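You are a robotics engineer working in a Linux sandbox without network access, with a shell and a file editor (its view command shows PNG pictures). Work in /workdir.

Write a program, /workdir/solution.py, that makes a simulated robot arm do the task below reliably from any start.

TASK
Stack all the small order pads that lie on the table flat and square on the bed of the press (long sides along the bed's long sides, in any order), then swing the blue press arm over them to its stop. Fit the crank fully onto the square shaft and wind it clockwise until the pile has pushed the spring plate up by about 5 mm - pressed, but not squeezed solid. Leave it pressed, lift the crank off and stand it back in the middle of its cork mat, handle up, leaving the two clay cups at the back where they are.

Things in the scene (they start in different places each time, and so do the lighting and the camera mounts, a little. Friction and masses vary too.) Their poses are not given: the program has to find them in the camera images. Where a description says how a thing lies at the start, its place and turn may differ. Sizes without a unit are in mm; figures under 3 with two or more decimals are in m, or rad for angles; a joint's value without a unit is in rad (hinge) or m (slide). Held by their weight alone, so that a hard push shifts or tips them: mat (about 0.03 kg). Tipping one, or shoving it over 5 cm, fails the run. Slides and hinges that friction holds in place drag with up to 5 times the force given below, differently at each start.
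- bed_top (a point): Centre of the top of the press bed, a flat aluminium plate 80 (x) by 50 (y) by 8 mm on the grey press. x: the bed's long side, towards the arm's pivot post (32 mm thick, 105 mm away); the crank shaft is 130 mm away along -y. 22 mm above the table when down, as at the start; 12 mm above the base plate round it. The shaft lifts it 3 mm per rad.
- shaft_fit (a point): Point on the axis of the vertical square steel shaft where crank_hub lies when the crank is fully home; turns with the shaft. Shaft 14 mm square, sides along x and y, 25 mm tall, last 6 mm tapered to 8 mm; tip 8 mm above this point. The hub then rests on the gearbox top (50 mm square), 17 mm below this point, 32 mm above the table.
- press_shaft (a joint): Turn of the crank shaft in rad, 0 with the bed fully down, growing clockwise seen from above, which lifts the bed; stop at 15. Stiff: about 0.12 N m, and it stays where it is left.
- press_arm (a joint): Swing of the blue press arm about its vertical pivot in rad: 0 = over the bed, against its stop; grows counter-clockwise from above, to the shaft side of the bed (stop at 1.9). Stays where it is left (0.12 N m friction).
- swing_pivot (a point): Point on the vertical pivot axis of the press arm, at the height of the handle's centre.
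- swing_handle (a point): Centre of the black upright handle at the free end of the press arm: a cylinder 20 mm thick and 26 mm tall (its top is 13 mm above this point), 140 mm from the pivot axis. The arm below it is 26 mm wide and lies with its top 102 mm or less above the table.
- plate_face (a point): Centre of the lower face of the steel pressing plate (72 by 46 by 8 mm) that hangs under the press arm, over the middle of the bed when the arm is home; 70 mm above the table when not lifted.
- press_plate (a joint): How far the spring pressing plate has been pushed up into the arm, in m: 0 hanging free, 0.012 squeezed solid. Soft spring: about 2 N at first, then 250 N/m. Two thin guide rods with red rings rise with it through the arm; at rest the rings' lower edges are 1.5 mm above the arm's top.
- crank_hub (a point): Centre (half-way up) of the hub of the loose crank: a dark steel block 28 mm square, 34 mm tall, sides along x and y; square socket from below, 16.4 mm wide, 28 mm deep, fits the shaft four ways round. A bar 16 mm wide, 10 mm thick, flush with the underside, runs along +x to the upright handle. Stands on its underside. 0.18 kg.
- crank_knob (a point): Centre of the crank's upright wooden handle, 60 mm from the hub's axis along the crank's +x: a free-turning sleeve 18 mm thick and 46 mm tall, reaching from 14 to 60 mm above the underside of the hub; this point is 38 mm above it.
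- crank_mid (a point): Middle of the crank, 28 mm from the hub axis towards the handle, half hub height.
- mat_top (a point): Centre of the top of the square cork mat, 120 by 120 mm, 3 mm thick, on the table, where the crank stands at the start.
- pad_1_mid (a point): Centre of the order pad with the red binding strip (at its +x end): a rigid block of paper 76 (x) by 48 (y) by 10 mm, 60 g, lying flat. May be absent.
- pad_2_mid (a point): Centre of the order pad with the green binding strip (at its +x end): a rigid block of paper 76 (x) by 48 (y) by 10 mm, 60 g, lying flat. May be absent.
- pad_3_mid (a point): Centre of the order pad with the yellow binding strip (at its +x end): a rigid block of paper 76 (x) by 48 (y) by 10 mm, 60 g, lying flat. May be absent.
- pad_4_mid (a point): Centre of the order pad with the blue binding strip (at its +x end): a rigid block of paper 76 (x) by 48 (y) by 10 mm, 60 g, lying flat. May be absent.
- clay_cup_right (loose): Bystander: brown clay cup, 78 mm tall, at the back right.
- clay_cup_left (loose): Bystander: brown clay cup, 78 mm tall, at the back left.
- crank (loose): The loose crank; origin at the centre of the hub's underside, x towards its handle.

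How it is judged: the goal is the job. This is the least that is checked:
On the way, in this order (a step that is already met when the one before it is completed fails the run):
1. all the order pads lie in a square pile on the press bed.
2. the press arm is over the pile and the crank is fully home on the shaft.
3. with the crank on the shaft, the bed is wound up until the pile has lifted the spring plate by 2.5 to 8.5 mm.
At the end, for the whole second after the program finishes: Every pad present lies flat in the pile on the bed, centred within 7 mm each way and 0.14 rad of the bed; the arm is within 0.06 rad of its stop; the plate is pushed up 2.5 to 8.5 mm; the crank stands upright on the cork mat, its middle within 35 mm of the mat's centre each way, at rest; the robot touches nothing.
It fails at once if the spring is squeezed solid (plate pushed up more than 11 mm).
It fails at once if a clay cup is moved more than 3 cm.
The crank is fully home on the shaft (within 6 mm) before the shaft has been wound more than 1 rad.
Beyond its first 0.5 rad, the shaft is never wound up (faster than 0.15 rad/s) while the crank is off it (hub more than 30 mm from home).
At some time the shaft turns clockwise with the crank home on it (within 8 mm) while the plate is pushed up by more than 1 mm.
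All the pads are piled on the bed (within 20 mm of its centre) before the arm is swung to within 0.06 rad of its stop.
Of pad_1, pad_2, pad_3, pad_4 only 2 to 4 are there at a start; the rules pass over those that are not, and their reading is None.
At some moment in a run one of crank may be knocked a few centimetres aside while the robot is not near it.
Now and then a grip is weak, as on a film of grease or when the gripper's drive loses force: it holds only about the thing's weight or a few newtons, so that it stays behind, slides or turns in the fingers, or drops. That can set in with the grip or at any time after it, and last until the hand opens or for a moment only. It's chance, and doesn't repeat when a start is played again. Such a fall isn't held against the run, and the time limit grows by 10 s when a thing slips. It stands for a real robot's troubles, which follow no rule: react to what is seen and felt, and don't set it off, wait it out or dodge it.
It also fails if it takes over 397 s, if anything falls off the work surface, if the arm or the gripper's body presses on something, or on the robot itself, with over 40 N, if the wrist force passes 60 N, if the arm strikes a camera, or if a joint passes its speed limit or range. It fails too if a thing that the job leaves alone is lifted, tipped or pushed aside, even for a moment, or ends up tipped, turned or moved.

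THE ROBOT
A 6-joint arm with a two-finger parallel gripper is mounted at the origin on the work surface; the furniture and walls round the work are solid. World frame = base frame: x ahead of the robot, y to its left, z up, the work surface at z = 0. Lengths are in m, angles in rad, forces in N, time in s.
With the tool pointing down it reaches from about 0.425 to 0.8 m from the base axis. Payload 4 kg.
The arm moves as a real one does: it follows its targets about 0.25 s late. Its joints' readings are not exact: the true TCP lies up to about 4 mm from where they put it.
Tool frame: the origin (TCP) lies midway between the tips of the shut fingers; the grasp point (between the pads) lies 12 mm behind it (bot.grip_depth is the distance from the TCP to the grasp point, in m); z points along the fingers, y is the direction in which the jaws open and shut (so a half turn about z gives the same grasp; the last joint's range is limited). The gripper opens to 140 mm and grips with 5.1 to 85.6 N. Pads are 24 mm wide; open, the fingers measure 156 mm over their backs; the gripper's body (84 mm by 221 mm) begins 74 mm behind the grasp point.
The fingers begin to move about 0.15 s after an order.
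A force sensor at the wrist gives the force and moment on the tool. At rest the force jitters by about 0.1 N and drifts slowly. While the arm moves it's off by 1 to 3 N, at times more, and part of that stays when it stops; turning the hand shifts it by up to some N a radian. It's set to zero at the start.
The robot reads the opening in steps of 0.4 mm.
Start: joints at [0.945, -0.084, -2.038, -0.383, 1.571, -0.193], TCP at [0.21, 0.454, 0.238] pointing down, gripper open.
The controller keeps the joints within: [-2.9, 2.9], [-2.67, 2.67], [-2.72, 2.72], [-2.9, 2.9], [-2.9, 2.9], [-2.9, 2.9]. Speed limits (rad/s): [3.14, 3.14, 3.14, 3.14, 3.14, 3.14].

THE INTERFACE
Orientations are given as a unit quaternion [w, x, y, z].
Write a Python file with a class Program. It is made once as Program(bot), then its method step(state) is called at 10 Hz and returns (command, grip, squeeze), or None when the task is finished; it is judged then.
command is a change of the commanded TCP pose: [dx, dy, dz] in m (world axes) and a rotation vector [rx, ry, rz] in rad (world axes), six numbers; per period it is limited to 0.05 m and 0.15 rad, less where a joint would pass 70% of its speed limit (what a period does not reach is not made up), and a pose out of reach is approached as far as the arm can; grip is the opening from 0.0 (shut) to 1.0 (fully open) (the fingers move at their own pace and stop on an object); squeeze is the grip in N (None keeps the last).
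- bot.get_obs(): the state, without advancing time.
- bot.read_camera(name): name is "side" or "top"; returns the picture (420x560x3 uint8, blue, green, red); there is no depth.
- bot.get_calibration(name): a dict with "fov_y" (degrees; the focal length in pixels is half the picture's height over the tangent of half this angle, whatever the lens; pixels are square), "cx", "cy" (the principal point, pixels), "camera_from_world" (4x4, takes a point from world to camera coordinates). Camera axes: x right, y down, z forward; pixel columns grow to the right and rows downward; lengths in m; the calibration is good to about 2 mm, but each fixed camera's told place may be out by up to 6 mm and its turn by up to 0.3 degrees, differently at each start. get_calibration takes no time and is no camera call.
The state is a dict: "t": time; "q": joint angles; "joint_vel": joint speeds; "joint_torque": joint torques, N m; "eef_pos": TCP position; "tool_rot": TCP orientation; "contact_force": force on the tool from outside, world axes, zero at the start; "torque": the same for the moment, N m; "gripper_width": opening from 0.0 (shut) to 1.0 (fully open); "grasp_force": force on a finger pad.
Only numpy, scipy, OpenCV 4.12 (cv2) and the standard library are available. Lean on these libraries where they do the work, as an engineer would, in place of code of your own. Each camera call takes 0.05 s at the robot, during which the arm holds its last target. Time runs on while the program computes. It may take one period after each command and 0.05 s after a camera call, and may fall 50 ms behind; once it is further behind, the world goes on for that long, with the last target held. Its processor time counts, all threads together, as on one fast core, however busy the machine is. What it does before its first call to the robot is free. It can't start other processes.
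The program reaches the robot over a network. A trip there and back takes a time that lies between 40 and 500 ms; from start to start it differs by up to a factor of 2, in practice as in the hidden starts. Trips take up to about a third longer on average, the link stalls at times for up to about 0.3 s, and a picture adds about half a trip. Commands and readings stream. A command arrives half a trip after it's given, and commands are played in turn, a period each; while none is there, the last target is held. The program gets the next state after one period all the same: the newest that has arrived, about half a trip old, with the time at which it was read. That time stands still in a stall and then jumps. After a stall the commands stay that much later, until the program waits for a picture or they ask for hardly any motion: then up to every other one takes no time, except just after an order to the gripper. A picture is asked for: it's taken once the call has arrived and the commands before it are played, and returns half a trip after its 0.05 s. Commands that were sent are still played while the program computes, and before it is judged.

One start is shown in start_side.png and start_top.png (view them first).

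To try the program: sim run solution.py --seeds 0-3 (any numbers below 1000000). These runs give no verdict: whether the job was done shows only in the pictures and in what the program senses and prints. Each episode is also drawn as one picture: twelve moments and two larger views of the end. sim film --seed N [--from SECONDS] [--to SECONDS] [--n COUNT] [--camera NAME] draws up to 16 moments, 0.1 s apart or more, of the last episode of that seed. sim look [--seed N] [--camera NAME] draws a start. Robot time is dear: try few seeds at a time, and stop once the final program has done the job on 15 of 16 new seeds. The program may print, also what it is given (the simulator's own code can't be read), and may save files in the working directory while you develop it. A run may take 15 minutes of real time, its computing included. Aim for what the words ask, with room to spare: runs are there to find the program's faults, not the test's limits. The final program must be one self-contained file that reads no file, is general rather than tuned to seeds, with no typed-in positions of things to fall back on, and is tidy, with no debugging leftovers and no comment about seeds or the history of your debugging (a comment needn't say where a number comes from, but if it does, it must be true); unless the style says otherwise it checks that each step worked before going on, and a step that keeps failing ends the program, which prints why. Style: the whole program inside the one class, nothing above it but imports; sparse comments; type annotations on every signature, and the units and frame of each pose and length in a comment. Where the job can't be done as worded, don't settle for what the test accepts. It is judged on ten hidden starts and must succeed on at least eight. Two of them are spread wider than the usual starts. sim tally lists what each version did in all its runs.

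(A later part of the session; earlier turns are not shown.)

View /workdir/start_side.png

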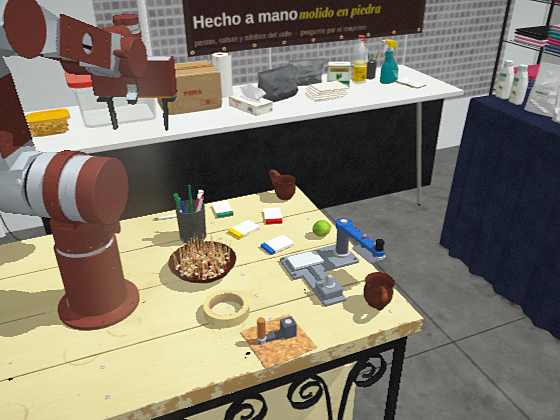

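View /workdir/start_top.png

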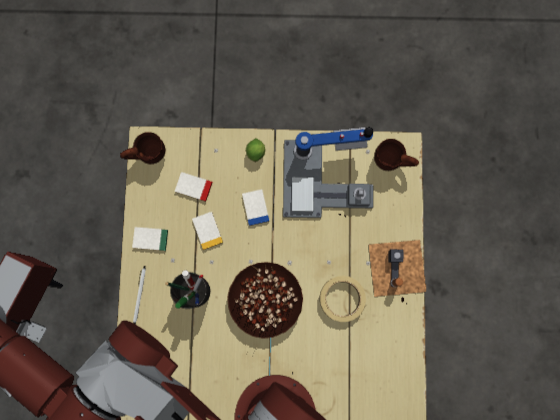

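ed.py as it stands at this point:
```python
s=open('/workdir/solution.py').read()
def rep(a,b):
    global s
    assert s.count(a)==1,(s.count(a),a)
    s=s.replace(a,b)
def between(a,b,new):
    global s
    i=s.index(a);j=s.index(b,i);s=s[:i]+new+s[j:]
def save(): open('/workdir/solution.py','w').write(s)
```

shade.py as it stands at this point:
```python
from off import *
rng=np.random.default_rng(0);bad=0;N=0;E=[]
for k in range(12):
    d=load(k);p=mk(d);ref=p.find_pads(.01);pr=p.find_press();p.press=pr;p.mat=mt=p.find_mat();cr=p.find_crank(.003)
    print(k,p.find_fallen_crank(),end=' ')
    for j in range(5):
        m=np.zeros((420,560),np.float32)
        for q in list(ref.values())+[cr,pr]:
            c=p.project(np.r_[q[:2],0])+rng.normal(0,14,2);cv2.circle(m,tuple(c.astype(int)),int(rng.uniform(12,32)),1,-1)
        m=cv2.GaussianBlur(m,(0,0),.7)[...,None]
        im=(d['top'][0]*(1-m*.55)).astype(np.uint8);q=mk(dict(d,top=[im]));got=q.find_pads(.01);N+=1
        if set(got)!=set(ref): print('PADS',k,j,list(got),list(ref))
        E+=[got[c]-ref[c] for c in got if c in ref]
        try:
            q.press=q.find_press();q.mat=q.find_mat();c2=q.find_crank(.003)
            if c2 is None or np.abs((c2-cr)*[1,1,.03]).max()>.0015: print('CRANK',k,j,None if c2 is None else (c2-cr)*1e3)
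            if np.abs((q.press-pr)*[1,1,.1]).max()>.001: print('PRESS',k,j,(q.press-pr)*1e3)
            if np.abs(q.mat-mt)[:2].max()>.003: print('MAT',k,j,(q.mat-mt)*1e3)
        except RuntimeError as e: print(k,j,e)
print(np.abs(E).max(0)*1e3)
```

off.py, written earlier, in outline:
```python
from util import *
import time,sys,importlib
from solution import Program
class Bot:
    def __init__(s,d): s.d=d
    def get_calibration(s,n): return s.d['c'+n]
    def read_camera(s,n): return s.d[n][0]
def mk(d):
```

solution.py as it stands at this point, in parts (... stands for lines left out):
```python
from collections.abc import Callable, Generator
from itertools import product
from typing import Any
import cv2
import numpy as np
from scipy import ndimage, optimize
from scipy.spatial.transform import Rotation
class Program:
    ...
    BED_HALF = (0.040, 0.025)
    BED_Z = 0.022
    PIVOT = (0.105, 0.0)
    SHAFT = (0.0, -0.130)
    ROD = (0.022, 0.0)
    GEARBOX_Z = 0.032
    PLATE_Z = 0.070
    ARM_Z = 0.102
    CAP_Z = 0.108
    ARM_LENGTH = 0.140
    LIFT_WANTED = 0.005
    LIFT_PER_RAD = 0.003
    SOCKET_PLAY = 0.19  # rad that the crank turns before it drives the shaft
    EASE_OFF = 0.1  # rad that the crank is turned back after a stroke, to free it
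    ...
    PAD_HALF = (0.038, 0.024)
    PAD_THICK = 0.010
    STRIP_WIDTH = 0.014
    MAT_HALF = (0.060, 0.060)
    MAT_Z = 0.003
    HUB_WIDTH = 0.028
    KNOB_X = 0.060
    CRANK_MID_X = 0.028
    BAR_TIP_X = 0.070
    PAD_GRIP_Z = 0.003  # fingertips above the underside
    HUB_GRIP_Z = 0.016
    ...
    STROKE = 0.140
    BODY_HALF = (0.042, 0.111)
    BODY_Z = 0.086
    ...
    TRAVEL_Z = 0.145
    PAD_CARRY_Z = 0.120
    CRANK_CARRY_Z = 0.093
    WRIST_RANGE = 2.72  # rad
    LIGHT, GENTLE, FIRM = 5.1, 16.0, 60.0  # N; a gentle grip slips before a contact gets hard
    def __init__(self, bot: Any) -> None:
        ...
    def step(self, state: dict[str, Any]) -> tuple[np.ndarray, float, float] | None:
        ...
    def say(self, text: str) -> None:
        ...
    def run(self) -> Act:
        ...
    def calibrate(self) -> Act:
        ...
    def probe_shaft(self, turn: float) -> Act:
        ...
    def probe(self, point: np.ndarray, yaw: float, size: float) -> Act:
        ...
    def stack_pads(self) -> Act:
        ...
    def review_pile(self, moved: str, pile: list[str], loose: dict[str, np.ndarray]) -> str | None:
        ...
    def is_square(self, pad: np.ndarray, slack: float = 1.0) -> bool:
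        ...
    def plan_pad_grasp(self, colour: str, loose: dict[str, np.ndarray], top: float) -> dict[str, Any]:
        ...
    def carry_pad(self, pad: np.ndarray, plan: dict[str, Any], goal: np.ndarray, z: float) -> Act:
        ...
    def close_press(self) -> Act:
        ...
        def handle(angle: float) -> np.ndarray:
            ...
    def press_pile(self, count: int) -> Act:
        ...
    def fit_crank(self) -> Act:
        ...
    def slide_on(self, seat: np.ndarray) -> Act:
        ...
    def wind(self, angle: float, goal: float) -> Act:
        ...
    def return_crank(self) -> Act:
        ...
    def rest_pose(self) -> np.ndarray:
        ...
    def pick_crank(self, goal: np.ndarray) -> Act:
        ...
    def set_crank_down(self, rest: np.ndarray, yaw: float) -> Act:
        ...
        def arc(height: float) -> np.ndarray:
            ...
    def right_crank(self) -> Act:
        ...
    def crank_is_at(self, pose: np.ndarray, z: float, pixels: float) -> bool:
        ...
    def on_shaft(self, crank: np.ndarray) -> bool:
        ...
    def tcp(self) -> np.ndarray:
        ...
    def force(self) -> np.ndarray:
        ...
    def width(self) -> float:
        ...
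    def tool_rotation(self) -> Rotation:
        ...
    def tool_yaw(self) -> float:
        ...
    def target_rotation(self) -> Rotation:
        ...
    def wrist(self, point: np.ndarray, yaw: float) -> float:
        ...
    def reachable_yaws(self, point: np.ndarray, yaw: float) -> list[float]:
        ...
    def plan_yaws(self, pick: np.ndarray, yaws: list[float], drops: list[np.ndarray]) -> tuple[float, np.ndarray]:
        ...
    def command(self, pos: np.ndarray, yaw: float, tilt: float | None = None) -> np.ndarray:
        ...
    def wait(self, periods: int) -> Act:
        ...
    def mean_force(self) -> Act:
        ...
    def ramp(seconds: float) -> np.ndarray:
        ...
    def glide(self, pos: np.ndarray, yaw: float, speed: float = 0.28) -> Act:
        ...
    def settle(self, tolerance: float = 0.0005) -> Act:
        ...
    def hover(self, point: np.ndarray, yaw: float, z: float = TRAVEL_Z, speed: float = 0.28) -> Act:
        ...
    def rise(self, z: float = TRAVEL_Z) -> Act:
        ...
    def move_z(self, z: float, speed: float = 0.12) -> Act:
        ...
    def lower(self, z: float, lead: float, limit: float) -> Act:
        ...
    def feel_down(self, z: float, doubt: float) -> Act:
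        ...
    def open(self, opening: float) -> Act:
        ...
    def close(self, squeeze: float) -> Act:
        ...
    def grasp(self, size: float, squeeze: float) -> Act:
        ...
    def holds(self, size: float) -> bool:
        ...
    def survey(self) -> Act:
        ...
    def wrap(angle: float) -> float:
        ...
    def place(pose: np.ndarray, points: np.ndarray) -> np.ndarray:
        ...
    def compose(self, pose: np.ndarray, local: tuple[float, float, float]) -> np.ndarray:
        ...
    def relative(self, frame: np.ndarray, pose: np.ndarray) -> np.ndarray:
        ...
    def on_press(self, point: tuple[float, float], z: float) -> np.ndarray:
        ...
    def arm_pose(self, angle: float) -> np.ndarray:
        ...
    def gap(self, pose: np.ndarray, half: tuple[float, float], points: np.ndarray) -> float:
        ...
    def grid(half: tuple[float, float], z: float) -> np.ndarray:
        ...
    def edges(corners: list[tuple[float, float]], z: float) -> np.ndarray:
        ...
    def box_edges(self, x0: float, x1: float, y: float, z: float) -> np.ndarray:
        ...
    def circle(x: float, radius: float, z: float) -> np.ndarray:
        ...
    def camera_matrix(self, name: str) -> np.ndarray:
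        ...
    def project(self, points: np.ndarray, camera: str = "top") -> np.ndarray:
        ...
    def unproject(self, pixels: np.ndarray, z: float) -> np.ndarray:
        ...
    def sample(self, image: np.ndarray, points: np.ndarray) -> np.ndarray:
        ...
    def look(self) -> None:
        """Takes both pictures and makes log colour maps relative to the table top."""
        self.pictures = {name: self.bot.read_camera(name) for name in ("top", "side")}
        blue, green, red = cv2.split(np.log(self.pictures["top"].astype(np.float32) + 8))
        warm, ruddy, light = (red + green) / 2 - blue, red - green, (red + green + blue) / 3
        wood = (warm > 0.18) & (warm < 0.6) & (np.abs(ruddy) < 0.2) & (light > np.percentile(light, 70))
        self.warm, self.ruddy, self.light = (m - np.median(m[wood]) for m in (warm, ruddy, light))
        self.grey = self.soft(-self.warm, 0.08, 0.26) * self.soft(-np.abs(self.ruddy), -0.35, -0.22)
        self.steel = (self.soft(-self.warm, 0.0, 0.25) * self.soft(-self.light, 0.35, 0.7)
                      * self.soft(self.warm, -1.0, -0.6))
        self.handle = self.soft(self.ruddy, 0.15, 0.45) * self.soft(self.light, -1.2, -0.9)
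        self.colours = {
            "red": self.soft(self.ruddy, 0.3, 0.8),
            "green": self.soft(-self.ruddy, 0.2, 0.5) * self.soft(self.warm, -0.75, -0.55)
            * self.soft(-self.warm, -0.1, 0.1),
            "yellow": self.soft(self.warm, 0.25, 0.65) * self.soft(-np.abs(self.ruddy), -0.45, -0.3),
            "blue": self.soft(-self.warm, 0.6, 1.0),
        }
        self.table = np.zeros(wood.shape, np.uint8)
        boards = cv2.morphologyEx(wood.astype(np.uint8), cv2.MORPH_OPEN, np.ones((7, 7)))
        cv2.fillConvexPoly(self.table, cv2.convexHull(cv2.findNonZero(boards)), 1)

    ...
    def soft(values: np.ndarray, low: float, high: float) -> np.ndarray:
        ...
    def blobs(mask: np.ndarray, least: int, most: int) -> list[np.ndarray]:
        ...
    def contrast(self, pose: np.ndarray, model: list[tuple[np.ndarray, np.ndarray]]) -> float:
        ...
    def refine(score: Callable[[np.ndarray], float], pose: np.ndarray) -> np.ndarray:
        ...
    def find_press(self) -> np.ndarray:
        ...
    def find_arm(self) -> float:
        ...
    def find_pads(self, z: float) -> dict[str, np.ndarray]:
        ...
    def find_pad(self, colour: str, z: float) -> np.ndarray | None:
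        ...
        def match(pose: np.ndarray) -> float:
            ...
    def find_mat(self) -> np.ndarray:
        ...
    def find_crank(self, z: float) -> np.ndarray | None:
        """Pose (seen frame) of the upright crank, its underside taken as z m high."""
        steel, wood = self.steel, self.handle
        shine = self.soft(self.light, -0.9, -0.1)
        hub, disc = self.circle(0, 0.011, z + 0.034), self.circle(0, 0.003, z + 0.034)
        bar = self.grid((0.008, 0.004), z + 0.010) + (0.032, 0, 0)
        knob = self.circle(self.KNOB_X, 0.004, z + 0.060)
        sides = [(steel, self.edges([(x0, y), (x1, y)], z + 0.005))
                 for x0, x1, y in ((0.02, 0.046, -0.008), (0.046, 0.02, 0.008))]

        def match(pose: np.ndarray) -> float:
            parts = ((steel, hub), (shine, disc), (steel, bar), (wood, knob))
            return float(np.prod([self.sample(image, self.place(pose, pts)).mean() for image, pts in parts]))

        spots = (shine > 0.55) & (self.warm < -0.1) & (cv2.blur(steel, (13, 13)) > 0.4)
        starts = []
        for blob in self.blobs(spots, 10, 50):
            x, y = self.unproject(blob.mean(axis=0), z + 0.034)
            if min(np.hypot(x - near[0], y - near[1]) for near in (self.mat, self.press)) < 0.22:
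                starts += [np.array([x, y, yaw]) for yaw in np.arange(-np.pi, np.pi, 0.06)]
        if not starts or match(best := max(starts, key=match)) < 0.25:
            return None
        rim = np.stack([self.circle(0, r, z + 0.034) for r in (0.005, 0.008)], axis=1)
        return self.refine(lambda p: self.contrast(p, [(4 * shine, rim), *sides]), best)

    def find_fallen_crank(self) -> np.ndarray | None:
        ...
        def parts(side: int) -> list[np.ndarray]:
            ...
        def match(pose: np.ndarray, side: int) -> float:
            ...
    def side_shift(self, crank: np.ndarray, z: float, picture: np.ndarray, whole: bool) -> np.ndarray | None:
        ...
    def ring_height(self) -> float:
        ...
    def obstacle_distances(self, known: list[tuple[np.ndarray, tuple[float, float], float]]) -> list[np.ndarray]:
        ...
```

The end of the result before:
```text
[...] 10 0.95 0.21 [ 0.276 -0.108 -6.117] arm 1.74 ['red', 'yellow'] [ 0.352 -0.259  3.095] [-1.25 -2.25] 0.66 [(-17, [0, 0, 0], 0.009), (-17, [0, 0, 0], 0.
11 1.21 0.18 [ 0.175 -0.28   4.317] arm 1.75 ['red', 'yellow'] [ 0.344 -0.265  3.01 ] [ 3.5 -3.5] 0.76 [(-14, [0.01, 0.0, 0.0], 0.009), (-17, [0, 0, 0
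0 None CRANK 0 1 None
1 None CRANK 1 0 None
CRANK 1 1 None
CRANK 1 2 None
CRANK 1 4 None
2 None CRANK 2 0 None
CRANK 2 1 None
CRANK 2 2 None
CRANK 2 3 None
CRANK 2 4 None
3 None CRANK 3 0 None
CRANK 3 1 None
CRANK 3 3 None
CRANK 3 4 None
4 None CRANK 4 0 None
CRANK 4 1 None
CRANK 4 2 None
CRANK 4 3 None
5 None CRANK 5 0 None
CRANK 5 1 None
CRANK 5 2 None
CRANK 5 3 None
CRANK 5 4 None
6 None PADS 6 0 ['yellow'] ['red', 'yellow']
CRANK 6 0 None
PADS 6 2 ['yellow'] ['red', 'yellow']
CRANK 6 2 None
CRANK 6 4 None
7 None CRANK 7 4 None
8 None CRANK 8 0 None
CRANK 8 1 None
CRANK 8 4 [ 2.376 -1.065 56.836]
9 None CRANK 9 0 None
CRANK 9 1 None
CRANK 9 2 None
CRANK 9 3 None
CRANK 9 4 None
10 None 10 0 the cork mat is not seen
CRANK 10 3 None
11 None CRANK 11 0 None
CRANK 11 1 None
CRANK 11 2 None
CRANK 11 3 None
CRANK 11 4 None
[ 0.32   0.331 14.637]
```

```bash
cd /workdir; python3 - <<'E'
from ed import *
rep("        shine = self.soft(self.light, -0.9, -0.1)\n","        shine = self.soft(self.light - cv2.morphologyEx(self.light, cv2.MORPH_OPEN, np.ones((9, 9))), 0.15, 0.8)\n")
rep("self.soft(self.ruddy, 0.15, 0.45) * self.soft(self.light, -1.2, -0.9)","self.soft(self.ruddy, 0.15, 0.4) * self.soft(self.warm, 0.0, 0.25)")
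rep('''(shine > 0.55) & (self.warm < -0.1) & (cv2.blur(steel, (13, 13)) > 0.4)''','''(shine > 0.6) & (self.warm < -0.1) & (cv2.blur(steel, (13, 13)) > 0.4)''')
rep('''        steel, wood = self.steel, self.handle
''','')
rep("((steel, hub), (shine, disc), (steel, bar), (wood, knob))","((self.steel, hub), (shine, disc), (self.steel, bar), (self.handle, knob))")
rep("cv2.blur(steel,","cv2.blur(self.steel,")
rep("[(steel, self.edges","[(self.steel, self.edges")
save()
E
python3 shade.py; python3 - <<'E'
from off import *
for k in range(12):
    d=load(k);p=mk(d);p.press=p.find_press();p.mat=p.find_mat();cr=p.find_crank(.003)
    g=lambda pose,pts:np.array([np.median(p.sample(m,p.place(pose,pts))) for m in(p.warm,p.ruddy,p.light)]).round(2)
    print(k,'mat',g(p.mat,p.grid((.055,.055),0)),'knob',g(cr,p.circle(.06,.004,.063)),'hub',g(cr,p.circle(0,.011,.037)),'disc',g(cr,p.circle(0,.002,.037)),'base',g(p.press,p.grid((.01,.02),.01)+(.06,0,0)))
    print('    ',*[f"{c} {g(q,p.grid((.003,.02),.01)+(.031,0,0))}" for c,q in p.find_pads(.01).items()],'paper',g(list(p.find_pads(.01).values())[0],p.grid((.02,.02),.01)))
E
```

```text
0 None 1 None CRANK 1 0 None
2 None CRANK 2 3 [ 1.737 -1.303 -9.32 ]
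3 None CRANK 3 1 [  2.061   0.177 -17.284]
CRANK 3 4 None
4 None CRANK 4 0 None
5 None 6 None PADS 6 0 ['yellow'] ['red', 'yellow']
PADS 6 2 ['yellow'] ['red', 'yellow']
7 None CRANK 7 1 None
8 None CRANK 8 3 [ 2.385 -0.455 62.237]
9 None CRANK 9 0 None
10 None 10 0 the cork mat is not seen
11 None CRANK 11 4 None
[ 0.32   0.331 14.637]
0 mat [ 0.22  0.23 -0.44] knob [ 0.37  0.36 -0.5 ] hub [-0.33 -0.09 -0.84] disc [-0.3  -0.07  0.03] base [-0.32 -0.11 -0.19]
     green [-0.28 -0.62 -0.78] yellow [ 0.73  0.09 -0.1 ] blue [-1.14 -0.64 -0.66] paper [-0.22 -0.07  0.25]
1 mat [ 0.25  0.24 -0.29] knob [ 0.38  0.41 -0.64] hub [-0.37 -0.13 -0.8 ] disc [-0.31 -0.09 -0.04] base [-0.37 -0.1  -0.37]
     red [ 0.45  1.31 -1.15] blue [-1.16 -0.65 -0.76] paper [-0.26 -0.06  0.2 ]
2 mat [ 0.25  0.24 -0.36] knob [ 0.4   0.34 -0.53] hub [-0.37 -0.1  -0.9 ] disc [-0.29 -0.06 -0.05] base [-0.32 -0.13 -0.25]
     red [ 0.5   1.37 -0.96] green [-0.29 -0.63 -0.87] yellow [ 0.79  0.19 -0.28] paper [-0.25 -0.07  0.14]
3 mat [ 0.23  0.26 -0.45] knob [ 0.37  0.34 -0.62] hub [-0.34 -0.09 -0.86] disc [-0.3  -0.03  0.07] base [-0.31 -0.08 -0.19]
     red [ 0.49  1.33 -1.01] yellow [ 0.8   0.18 -0.2 ] paper [-0.23 -0.08  0.25]
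4 mat [ 0.29  0.31 -0.41] knob [ 0.43  0.43 -0.46] hub [-0.28 -0.04 -0.84] disc [-0.28  0.04  0.03] base [-0.29 -0.03 -0.16]
     red [ 0.54  1.44 -0.94] green [-0.24 -0.54 -0.62] yellow [ 0.79  0.03 -0.28] blue [-1.1  -0.62 -0.66] paper [-0.28 -0.    0.1 ]
5 mat [ 0.26  0.25 -0.25] knob [ 0.46  0.47 -0.6 ] hub [-0.29  0.03 -0.88] disc [-0.29  0.03  0.09] base [-0.3   0.03 -0.29]
     red [ 0.53  1.47 -1.09] green [-0.25 -0.56 -0.62] yellow [ 0.75 -0.   -0.25] blue [-1.15 -0.58 -0.67] paper [-0.31 -0.    0.11]
6 mat [ 0.27  0.25 -0.4 ] knob [ 0.37  0.37 -0.45] hub [-0.25  0.03 -0.78] disc [-0.26  0.    0.08] base [-0.31 -0.04 -0.18]
     red [ 0.44  1.05 -0.8 ] yellow [ 0.67 -0.   -0.21] paper [-0.24 -0.    0.09]
7 mat [ 0.22  0.23 -0.41] knob [ 0.39  0.38 -0.65] hub [-0.37 -0.09 -0.9 ] disc [-0.29 -0.08 -0.04] base [-0.34 -0.12 -0.25]
     red [ 0.5   1.41 -0.94] green [-0.33 -0.63 -0.79] blue [-1.2  -0.67 -0.72] paper [-0.32 -0.07  0.17]
8 mat [ 0.27  0.28 -0.3 ] knob [ 0.45  0.48 -0.54] hub [-0.28  0.01 -0.89] disc [-0.34 -0.02  0.13] base [-0.26  0.03 -0.27]
     red [ 0.53  1.44 -0.93] yellow [ 0.72 -0.02 -0.22] paper [-0.29 -0.02  0.11]
9 mat [ 0.24  0.22 -0.27] knob [ 0.43  0.37 -0.59] hub [-0.37 -0.07 -0.9 ] disc [-0.3  -0.08  0.04] base [-0.34 -0.09 -0.2 ]
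     red [ 0.51  1.42 -1.02] green [-0.34 -0.65 -0.67] yellow [ 0.78  0.05 -0.28] blue [-1.18 -0.68 -0.77] paper [-0.3  -0.06  0.14]
10 mat [ 0.23  0.19 -0.27] knob [ 0.34  0.35 -0.45] hub [-0.29 -0.08 -0.65] disc [-0.32 -0.07  0.09] base [-0.31 -0.1  -0.3 ]
     red [ 0.38  0.91 -0.79] yellow [ 0.66  0.11 -0.13] paper [-0.21 -0.03  0.13]
11 mat [ 0.23  0.22 -0.46] knob [ 0.39  0.35 -0.59] hub [-0.36 -0.07 -0.88] disc [-0.3  -0.07  0.04] base [-0.35 -0.15 -0.31]
     red [ 0.48  1.36 -1.06] yellow [ 0.8   0.15 -0.24] paper [-0.21 -0.07  0.21]
```

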